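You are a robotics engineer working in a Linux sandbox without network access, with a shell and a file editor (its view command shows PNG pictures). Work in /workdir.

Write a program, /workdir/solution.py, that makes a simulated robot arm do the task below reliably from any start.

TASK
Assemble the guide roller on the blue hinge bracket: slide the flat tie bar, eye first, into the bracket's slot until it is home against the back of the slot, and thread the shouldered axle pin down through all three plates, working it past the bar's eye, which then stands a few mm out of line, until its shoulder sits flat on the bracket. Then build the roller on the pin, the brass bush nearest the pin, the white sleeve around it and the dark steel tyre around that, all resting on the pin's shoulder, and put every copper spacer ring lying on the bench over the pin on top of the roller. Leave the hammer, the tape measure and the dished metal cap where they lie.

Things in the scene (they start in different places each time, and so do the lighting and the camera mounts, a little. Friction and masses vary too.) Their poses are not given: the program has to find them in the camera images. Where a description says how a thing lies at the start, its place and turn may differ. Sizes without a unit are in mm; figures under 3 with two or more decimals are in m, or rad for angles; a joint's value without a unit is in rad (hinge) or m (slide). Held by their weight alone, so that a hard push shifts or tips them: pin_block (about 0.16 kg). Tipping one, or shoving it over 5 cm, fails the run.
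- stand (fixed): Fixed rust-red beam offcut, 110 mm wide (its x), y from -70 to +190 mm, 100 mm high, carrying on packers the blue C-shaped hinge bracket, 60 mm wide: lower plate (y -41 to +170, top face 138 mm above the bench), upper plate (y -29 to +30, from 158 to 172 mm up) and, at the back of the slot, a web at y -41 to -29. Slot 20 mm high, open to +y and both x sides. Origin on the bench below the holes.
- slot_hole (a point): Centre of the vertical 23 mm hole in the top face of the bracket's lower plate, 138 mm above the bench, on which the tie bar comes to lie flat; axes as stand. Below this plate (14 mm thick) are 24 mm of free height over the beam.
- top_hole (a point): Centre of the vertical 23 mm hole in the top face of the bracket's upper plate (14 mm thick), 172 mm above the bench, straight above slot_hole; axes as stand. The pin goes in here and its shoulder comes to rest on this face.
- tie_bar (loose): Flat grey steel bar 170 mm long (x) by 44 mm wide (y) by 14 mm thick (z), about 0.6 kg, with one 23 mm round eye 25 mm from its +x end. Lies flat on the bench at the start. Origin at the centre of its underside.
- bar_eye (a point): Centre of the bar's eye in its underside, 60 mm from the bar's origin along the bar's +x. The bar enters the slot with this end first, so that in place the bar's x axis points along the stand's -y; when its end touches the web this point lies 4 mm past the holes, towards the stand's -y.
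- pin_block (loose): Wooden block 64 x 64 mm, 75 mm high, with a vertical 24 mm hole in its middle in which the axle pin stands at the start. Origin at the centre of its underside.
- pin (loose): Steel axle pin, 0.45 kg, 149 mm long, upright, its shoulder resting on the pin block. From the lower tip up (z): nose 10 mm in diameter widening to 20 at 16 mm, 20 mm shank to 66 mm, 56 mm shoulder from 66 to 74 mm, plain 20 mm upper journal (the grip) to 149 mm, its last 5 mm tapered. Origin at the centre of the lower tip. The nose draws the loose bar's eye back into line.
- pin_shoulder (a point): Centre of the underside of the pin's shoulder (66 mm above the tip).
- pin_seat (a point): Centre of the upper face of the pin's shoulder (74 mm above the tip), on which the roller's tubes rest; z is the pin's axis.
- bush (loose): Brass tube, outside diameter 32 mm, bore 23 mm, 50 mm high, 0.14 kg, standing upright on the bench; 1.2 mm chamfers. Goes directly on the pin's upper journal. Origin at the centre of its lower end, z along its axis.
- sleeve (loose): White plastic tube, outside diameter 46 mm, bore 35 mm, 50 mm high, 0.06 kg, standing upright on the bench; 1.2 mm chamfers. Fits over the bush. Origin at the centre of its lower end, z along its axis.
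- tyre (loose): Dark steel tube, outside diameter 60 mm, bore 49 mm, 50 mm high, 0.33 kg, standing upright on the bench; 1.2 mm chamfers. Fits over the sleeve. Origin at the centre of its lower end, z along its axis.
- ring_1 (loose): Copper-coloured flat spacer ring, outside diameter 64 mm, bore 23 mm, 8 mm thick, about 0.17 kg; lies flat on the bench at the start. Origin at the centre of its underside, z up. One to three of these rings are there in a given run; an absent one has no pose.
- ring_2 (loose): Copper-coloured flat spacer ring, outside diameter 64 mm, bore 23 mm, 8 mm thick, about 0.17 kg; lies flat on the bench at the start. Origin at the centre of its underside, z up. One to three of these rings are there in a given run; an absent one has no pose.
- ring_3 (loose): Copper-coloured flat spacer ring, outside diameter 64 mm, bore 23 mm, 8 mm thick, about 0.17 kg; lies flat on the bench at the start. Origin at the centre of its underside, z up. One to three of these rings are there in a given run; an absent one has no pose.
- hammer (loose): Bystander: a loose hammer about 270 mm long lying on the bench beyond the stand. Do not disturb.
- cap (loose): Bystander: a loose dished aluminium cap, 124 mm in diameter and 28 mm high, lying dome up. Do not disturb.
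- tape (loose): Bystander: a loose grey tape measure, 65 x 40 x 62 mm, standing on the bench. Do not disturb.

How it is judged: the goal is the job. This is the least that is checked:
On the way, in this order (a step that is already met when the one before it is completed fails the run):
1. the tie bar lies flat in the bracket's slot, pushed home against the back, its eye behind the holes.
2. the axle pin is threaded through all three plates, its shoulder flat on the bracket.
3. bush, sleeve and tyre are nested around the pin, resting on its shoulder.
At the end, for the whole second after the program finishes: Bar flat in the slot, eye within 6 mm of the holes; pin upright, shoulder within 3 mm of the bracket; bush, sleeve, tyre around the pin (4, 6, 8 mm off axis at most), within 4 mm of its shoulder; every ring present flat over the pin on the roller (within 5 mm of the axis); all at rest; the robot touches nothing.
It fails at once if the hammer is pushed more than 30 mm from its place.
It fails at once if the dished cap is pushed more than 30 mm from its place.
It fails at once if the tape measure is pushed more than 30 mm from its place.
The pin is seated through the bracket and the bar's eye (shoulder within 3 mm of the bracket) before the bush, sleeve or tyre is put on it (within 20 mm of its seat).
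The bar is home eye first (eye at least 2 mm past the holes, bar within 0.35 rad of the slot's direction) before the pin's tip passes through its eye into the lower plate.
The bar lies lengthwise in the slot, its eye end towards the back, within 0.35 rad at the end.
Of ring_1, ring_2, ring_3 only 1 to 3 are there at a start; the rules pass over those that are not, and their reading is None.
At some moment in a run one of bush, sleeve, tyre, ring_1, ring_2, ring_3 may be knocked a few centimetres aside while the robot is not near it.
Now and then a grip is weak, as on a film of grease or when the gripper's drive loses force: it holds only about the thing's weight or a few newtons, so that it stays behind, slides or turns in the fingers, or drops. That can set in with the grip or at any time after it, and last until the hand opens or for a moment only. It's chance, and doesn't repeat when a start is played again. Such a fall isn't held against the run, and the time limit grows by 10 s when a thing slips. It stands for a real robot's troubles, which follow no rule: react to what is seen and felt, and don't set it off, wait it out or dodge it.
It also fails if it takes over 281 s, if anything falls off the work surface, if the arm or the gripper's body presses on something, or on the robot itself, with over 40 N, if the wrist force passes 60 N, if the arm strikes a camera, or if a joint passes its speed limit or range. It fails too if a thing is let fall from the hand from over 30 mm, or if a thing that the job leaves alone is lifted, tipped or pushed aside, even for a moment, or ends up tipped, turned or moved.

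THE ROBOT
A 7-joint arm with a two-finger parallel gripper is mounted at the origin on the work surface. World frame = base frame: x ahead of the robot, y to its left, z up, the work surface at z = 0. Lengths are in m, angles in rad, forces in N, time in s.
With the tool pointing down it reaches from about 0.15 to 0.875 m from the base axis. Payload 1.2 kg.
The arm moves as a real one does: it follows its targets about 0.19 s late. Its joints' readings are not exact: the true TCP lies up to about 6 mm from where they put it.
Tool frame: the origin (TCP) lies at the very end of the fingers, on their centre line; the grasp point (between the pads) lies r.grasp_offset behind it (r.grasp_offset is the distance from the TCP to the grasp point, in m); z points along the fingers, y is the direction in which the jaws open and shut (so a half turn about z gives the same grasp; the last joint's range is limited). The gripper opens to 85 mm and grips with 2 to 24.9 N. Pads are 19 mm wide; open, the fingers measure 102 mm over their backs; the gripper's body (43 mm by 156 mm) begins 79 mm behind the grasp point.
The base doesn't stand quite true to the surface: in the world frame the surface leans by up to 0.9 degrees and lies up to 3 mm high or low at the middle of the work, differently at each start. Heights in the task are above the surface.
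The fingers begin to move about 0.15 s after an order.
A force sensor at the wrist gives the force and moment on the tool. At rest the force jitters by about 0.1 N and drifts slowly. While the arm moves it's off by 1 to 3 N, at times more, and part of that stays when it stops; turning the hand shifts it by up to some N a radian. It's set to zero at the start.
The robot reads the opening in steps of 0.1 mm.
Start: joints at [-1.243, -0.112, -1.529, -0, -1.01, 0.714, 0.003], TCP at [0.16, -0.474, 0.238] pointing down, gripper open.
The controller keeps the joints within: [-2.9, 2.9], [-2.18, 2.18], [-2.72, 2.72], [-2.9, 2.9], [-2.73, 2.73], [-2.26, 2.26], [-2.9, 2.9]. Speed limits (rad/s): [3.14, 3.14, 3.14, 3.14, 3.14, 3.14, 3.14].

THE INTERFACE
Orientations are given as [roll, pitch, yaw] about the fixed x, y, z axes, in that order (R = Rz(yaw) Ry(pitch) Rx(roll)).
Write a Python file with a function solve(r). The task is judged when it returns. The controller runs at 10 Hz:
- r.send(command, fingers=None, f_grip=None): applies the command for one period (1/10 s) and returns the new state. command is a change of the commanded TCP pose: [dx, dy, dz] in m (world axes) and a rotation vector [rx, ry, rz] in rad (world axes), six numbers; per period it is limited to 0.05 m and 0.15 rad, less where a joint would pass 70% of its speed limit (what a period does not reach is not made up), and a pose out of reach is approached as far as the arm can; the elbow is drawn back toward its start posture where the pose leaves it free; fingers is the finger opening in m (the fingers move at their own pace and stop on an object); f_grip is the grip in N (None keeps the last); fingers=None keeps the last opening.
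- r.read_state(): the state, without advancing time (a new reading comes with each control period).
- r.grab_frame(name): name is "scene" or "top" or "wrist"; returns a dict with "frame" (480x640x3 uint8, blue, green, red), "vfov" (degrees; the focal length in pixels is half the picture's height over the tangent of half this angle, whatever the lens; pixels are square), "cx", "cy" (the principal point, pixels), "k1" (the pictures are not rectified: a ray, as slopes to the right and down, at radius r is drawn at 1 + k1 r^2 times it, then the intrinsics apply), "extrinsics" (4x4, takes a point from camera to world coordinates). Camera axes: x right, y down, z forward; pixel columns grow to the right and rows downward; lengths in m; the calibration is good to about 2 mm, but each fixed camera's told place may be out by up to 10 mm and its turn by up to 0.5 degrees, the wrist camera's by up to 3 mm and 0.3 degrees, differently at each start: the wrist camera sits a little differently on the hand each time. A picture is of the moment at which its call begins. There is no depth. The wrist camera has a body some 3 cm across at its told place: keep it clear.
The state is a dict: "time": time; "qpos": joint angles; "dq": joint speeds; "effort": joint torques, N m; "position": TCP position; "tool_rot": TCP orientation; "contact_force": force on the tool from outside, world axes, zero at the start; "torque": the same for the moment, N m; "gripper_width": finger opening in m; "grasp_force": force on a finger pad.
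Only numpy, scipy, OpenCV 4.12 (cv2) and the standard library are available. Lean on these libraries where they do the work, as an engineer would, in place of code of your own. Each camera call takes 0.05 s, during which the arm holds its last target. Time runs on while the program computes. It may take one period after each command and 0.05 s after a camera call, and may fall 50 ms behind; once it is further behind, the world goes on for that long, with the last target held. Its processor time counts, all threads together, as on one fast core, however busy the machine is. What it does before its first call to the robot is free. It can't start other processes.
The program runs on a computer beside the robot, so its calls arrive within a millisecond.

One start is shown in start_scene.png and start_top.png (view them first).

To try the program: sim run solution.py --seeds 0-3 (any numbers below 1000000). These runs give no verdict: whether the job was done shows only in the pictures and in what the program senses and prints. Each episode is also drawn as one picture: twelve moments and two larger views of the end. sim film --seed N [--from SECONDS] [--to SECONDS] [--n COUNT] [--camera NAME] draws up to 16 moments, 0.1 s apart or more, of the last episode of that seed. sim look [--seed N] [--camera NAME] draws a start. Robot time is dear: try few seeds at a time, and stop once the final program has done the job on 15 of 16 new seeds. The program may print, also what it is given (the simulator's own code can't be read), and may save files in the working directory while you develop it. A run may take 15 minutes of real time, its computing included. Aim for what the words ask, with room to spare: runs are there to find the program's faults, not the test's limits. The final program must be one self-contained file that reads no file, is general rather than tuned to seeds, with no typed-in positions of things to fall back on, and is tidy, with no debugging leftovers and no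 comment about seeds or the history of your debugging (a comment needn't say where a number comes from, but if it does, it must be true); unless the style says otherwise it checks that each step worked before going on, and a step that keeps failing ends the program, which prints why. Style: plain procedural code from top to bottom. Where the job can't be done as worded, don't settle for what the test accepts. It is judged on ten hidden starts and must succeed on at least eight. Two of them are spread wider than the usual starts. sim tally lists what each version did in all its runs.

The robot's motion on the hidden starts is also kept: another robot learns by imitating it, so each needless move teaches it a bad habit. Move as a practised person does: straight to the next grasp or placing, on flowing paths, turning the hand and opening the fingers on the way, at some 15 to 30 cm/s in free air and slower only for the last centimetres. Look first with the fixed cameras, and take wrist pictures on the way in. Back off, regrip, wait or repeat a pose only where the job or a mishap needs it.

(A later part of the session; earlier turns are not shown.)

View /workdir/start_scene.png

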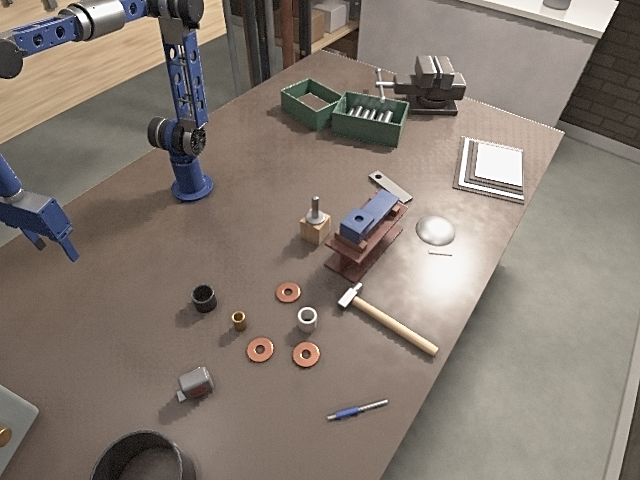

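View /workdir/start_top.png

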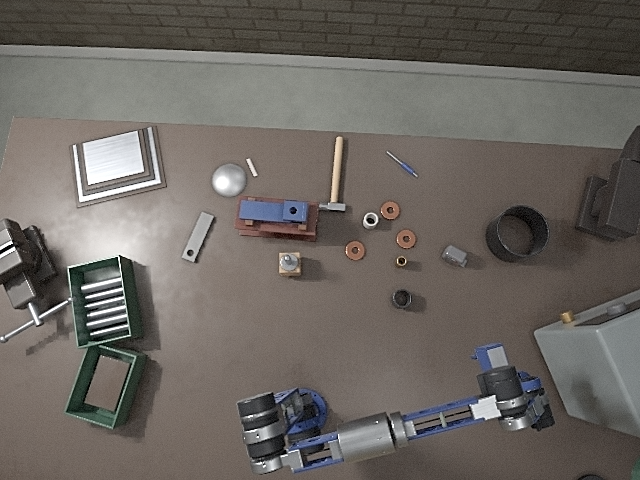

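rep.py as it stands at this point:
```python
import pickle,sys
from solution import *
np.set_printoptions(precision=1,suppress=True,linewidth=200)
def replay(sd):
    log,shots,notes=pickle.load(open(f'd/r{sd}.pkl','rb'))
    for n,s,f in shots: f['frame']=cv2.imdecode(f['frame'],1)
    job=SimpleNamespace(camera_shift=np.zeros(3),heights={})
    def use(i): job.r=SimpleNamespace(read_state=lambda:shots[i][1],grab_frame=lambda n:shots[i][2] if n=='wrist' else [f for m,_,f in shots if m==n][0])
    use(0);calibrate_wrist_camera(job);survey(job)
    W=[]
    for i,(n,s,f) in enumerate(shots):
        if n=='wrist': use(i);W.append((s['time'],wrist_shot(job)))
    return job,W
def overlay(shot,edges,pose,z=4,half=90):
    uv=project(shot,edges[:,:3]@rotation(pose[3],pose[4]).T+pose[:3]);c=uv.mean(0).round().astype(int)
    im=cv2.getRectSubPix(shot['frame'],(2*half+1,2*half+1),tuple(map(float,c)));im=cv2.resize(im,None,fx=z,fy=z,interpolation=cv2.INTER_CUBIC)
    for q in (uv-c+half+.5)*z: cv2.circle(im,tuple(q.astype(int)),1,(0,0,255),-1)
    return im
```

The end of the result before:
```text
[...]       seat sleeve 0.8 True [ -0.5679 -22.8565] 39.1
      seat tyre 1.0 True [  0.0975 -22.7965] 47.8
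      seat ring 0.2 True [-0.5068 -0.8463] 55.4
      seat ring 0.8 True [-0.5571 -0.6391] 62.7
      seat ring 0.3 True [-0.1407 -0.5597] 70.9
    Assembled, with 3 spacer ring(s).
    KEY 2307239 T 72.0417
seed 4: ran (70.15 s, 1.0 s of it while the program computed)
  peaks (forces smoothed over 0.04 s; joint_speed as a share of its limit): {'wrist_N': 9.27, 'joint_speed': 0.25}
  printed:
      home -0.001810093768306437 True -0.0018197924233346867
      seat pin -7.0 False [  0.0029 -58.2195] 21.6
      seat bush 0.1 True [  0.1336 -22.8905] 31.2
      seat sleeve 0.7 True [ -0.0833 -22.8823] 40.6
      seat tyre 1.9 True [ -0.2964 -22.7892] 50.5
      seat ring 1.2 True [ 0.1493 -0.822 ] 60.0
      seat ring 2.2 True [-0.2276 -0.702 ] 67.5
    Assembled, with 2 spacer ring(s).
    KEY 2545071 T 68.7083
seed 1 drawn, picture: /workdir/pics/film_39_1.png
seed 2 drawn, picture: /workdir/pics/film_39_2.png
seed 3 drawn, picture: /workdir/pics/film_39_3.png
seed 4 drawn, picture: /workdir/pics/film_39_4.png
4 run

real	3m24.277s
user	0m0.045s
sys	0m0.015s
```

View /workdir/pics/film_39_3.png

```bash
cd /workdir; cat > a8.py <<'E'
from rep import *
I=[]
for sd in range(5):
  job,W=replay(sd)
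  H=[in_hand_frame(s) for t,s in W if .018<s['width']<.021]
  for name,E in(('sh',EDGES['pin']),('top7',circle(7,83,count=48)),('top6',circle(6,83,count=48)),('both',np.vstack([EDGES['pin'],circle(6.5,83,count=48)]))):
    print(sd,name,[ '%.1f/%.2f'%(p[2]*1e3,q) for p,q in [fit_edges(h,E,[0,0,-.045,0,0],(2,),(8,4,2),(.01,.01,.030,-.033)) for h in H]])
  I+=[np.hstack([cv2.resize(h['frame'][200:400,280:420],None,fx=1.6,fy=1.6) for h in H[:5]])]
cv2.imwrite('m.png',np.vstack([i for i in I if i.shape==I[0].shape]))
E
python3 a8.py
```

View /workdir/m.png

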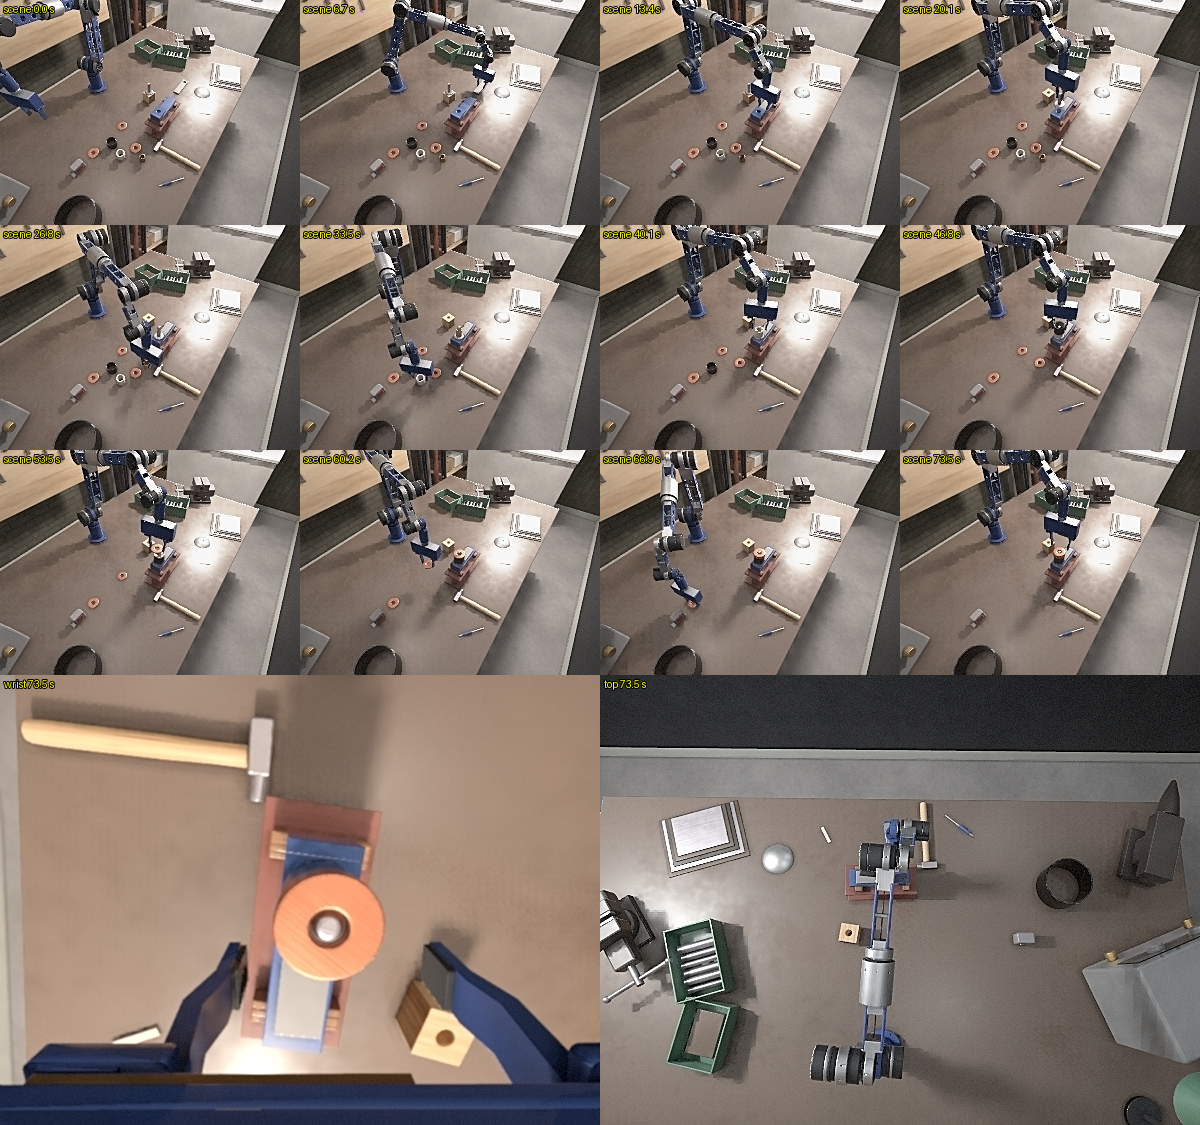

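```text
0 sh ['-45.2/0.67', '-44.9/0.62', '-48.0/0.47', '-46.1/0.53', '-46.0/0.51']
0 top7 ['-45.8/0.65', '-45.9/0.57', '-46.0/0.54', '-45.8/0.54', '-46.0/0.62']
0 top6 ['-46.6/0.46', '-46.5/0.46', '-46.4/0.51', '-46.2/0.49', '-46.2/0.46']
0 both ['-46.7/0.68', '-46.7/0.69', '-46.9/0.62', '-46.8/0.61', '-46.8/0.62']
1 sh ['-45.8/0.91', '-45.5/0.91', '-45.7/0.89', '-46.5/0.98', '-47.7/0.91']
1 top7 ['-46.7/0.76', '-46.8/0.76', '-46.8/0.76', '-46.9/0.76', '-47.0/0.83']
1 top6 ['-45.1/0.53', '-45.1/0.53', '-45.1/0.57', '-45.2/0.60', '-45.4/0.56']
1 both ['-45.9/0.66', '-46.0/0.66', '-45.9/0.64', '-46.0/0.67', '-46.4/0.59']
2 sh ['-46.6/0.75', '-46.6/0.77', '-55.5/0.78', '-55.5/0.72', '-54.2/0.47']
2 top7 ['-48.9/0.78', '-49.0/0.78', '-49.0/0.76', '-49.2/0.76', '-49.4/0.78']
2 top6 ['-46.5/0.49', '-46.5/0.49', '-46.4/0.49', '-46.6/0.49', '-46.8/0.44']
2 both ['-47.2/0.70', '-47.2/0.73', '-47.2/0.67', '-47.2/0.70', '-47.5/0.65']
3 sh ['-47.6/0.64', '-48.2/0.61', '-58.3/0.71', '-56.0/0.58', '-48.2/0.73']
3 top7 ['-48.6/0.81', '-48.7/0.78', '-48.6/0.86', '-48.6/0.89', '-48.6/0.89']
3 top6 ['-46.9/0.42', '-46.9/0.40', '-46.8/0.38', '-46.7/0.45', '-46.8/0.50']
3 both ['-47.7/0.54', '-47.8/0.55', '-47.6/0.54', '-47.6/0.59', '-47.6/0.57']
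4 sh ['-46.5/0.79', '-46.3/0.81', '-58.0/0.64', '-58.3/0.73', '-49.2/0.66']
4 top7 ['-47.1/0.62', '-47.2/0.69', '-47.1/0.76', '-47.1/0.76', '-47.2/0.68']
4 top6 ['-45.6/0.46', '-45.6/0.47', '-45.6/0.50', '-45.5/0.45', '-45.6/0.47']
4 both ['-47.3/0.80', '-47.2/0.76', '-47.2/0.71', '-47.3/0.76', '-47.6/0.65']
```

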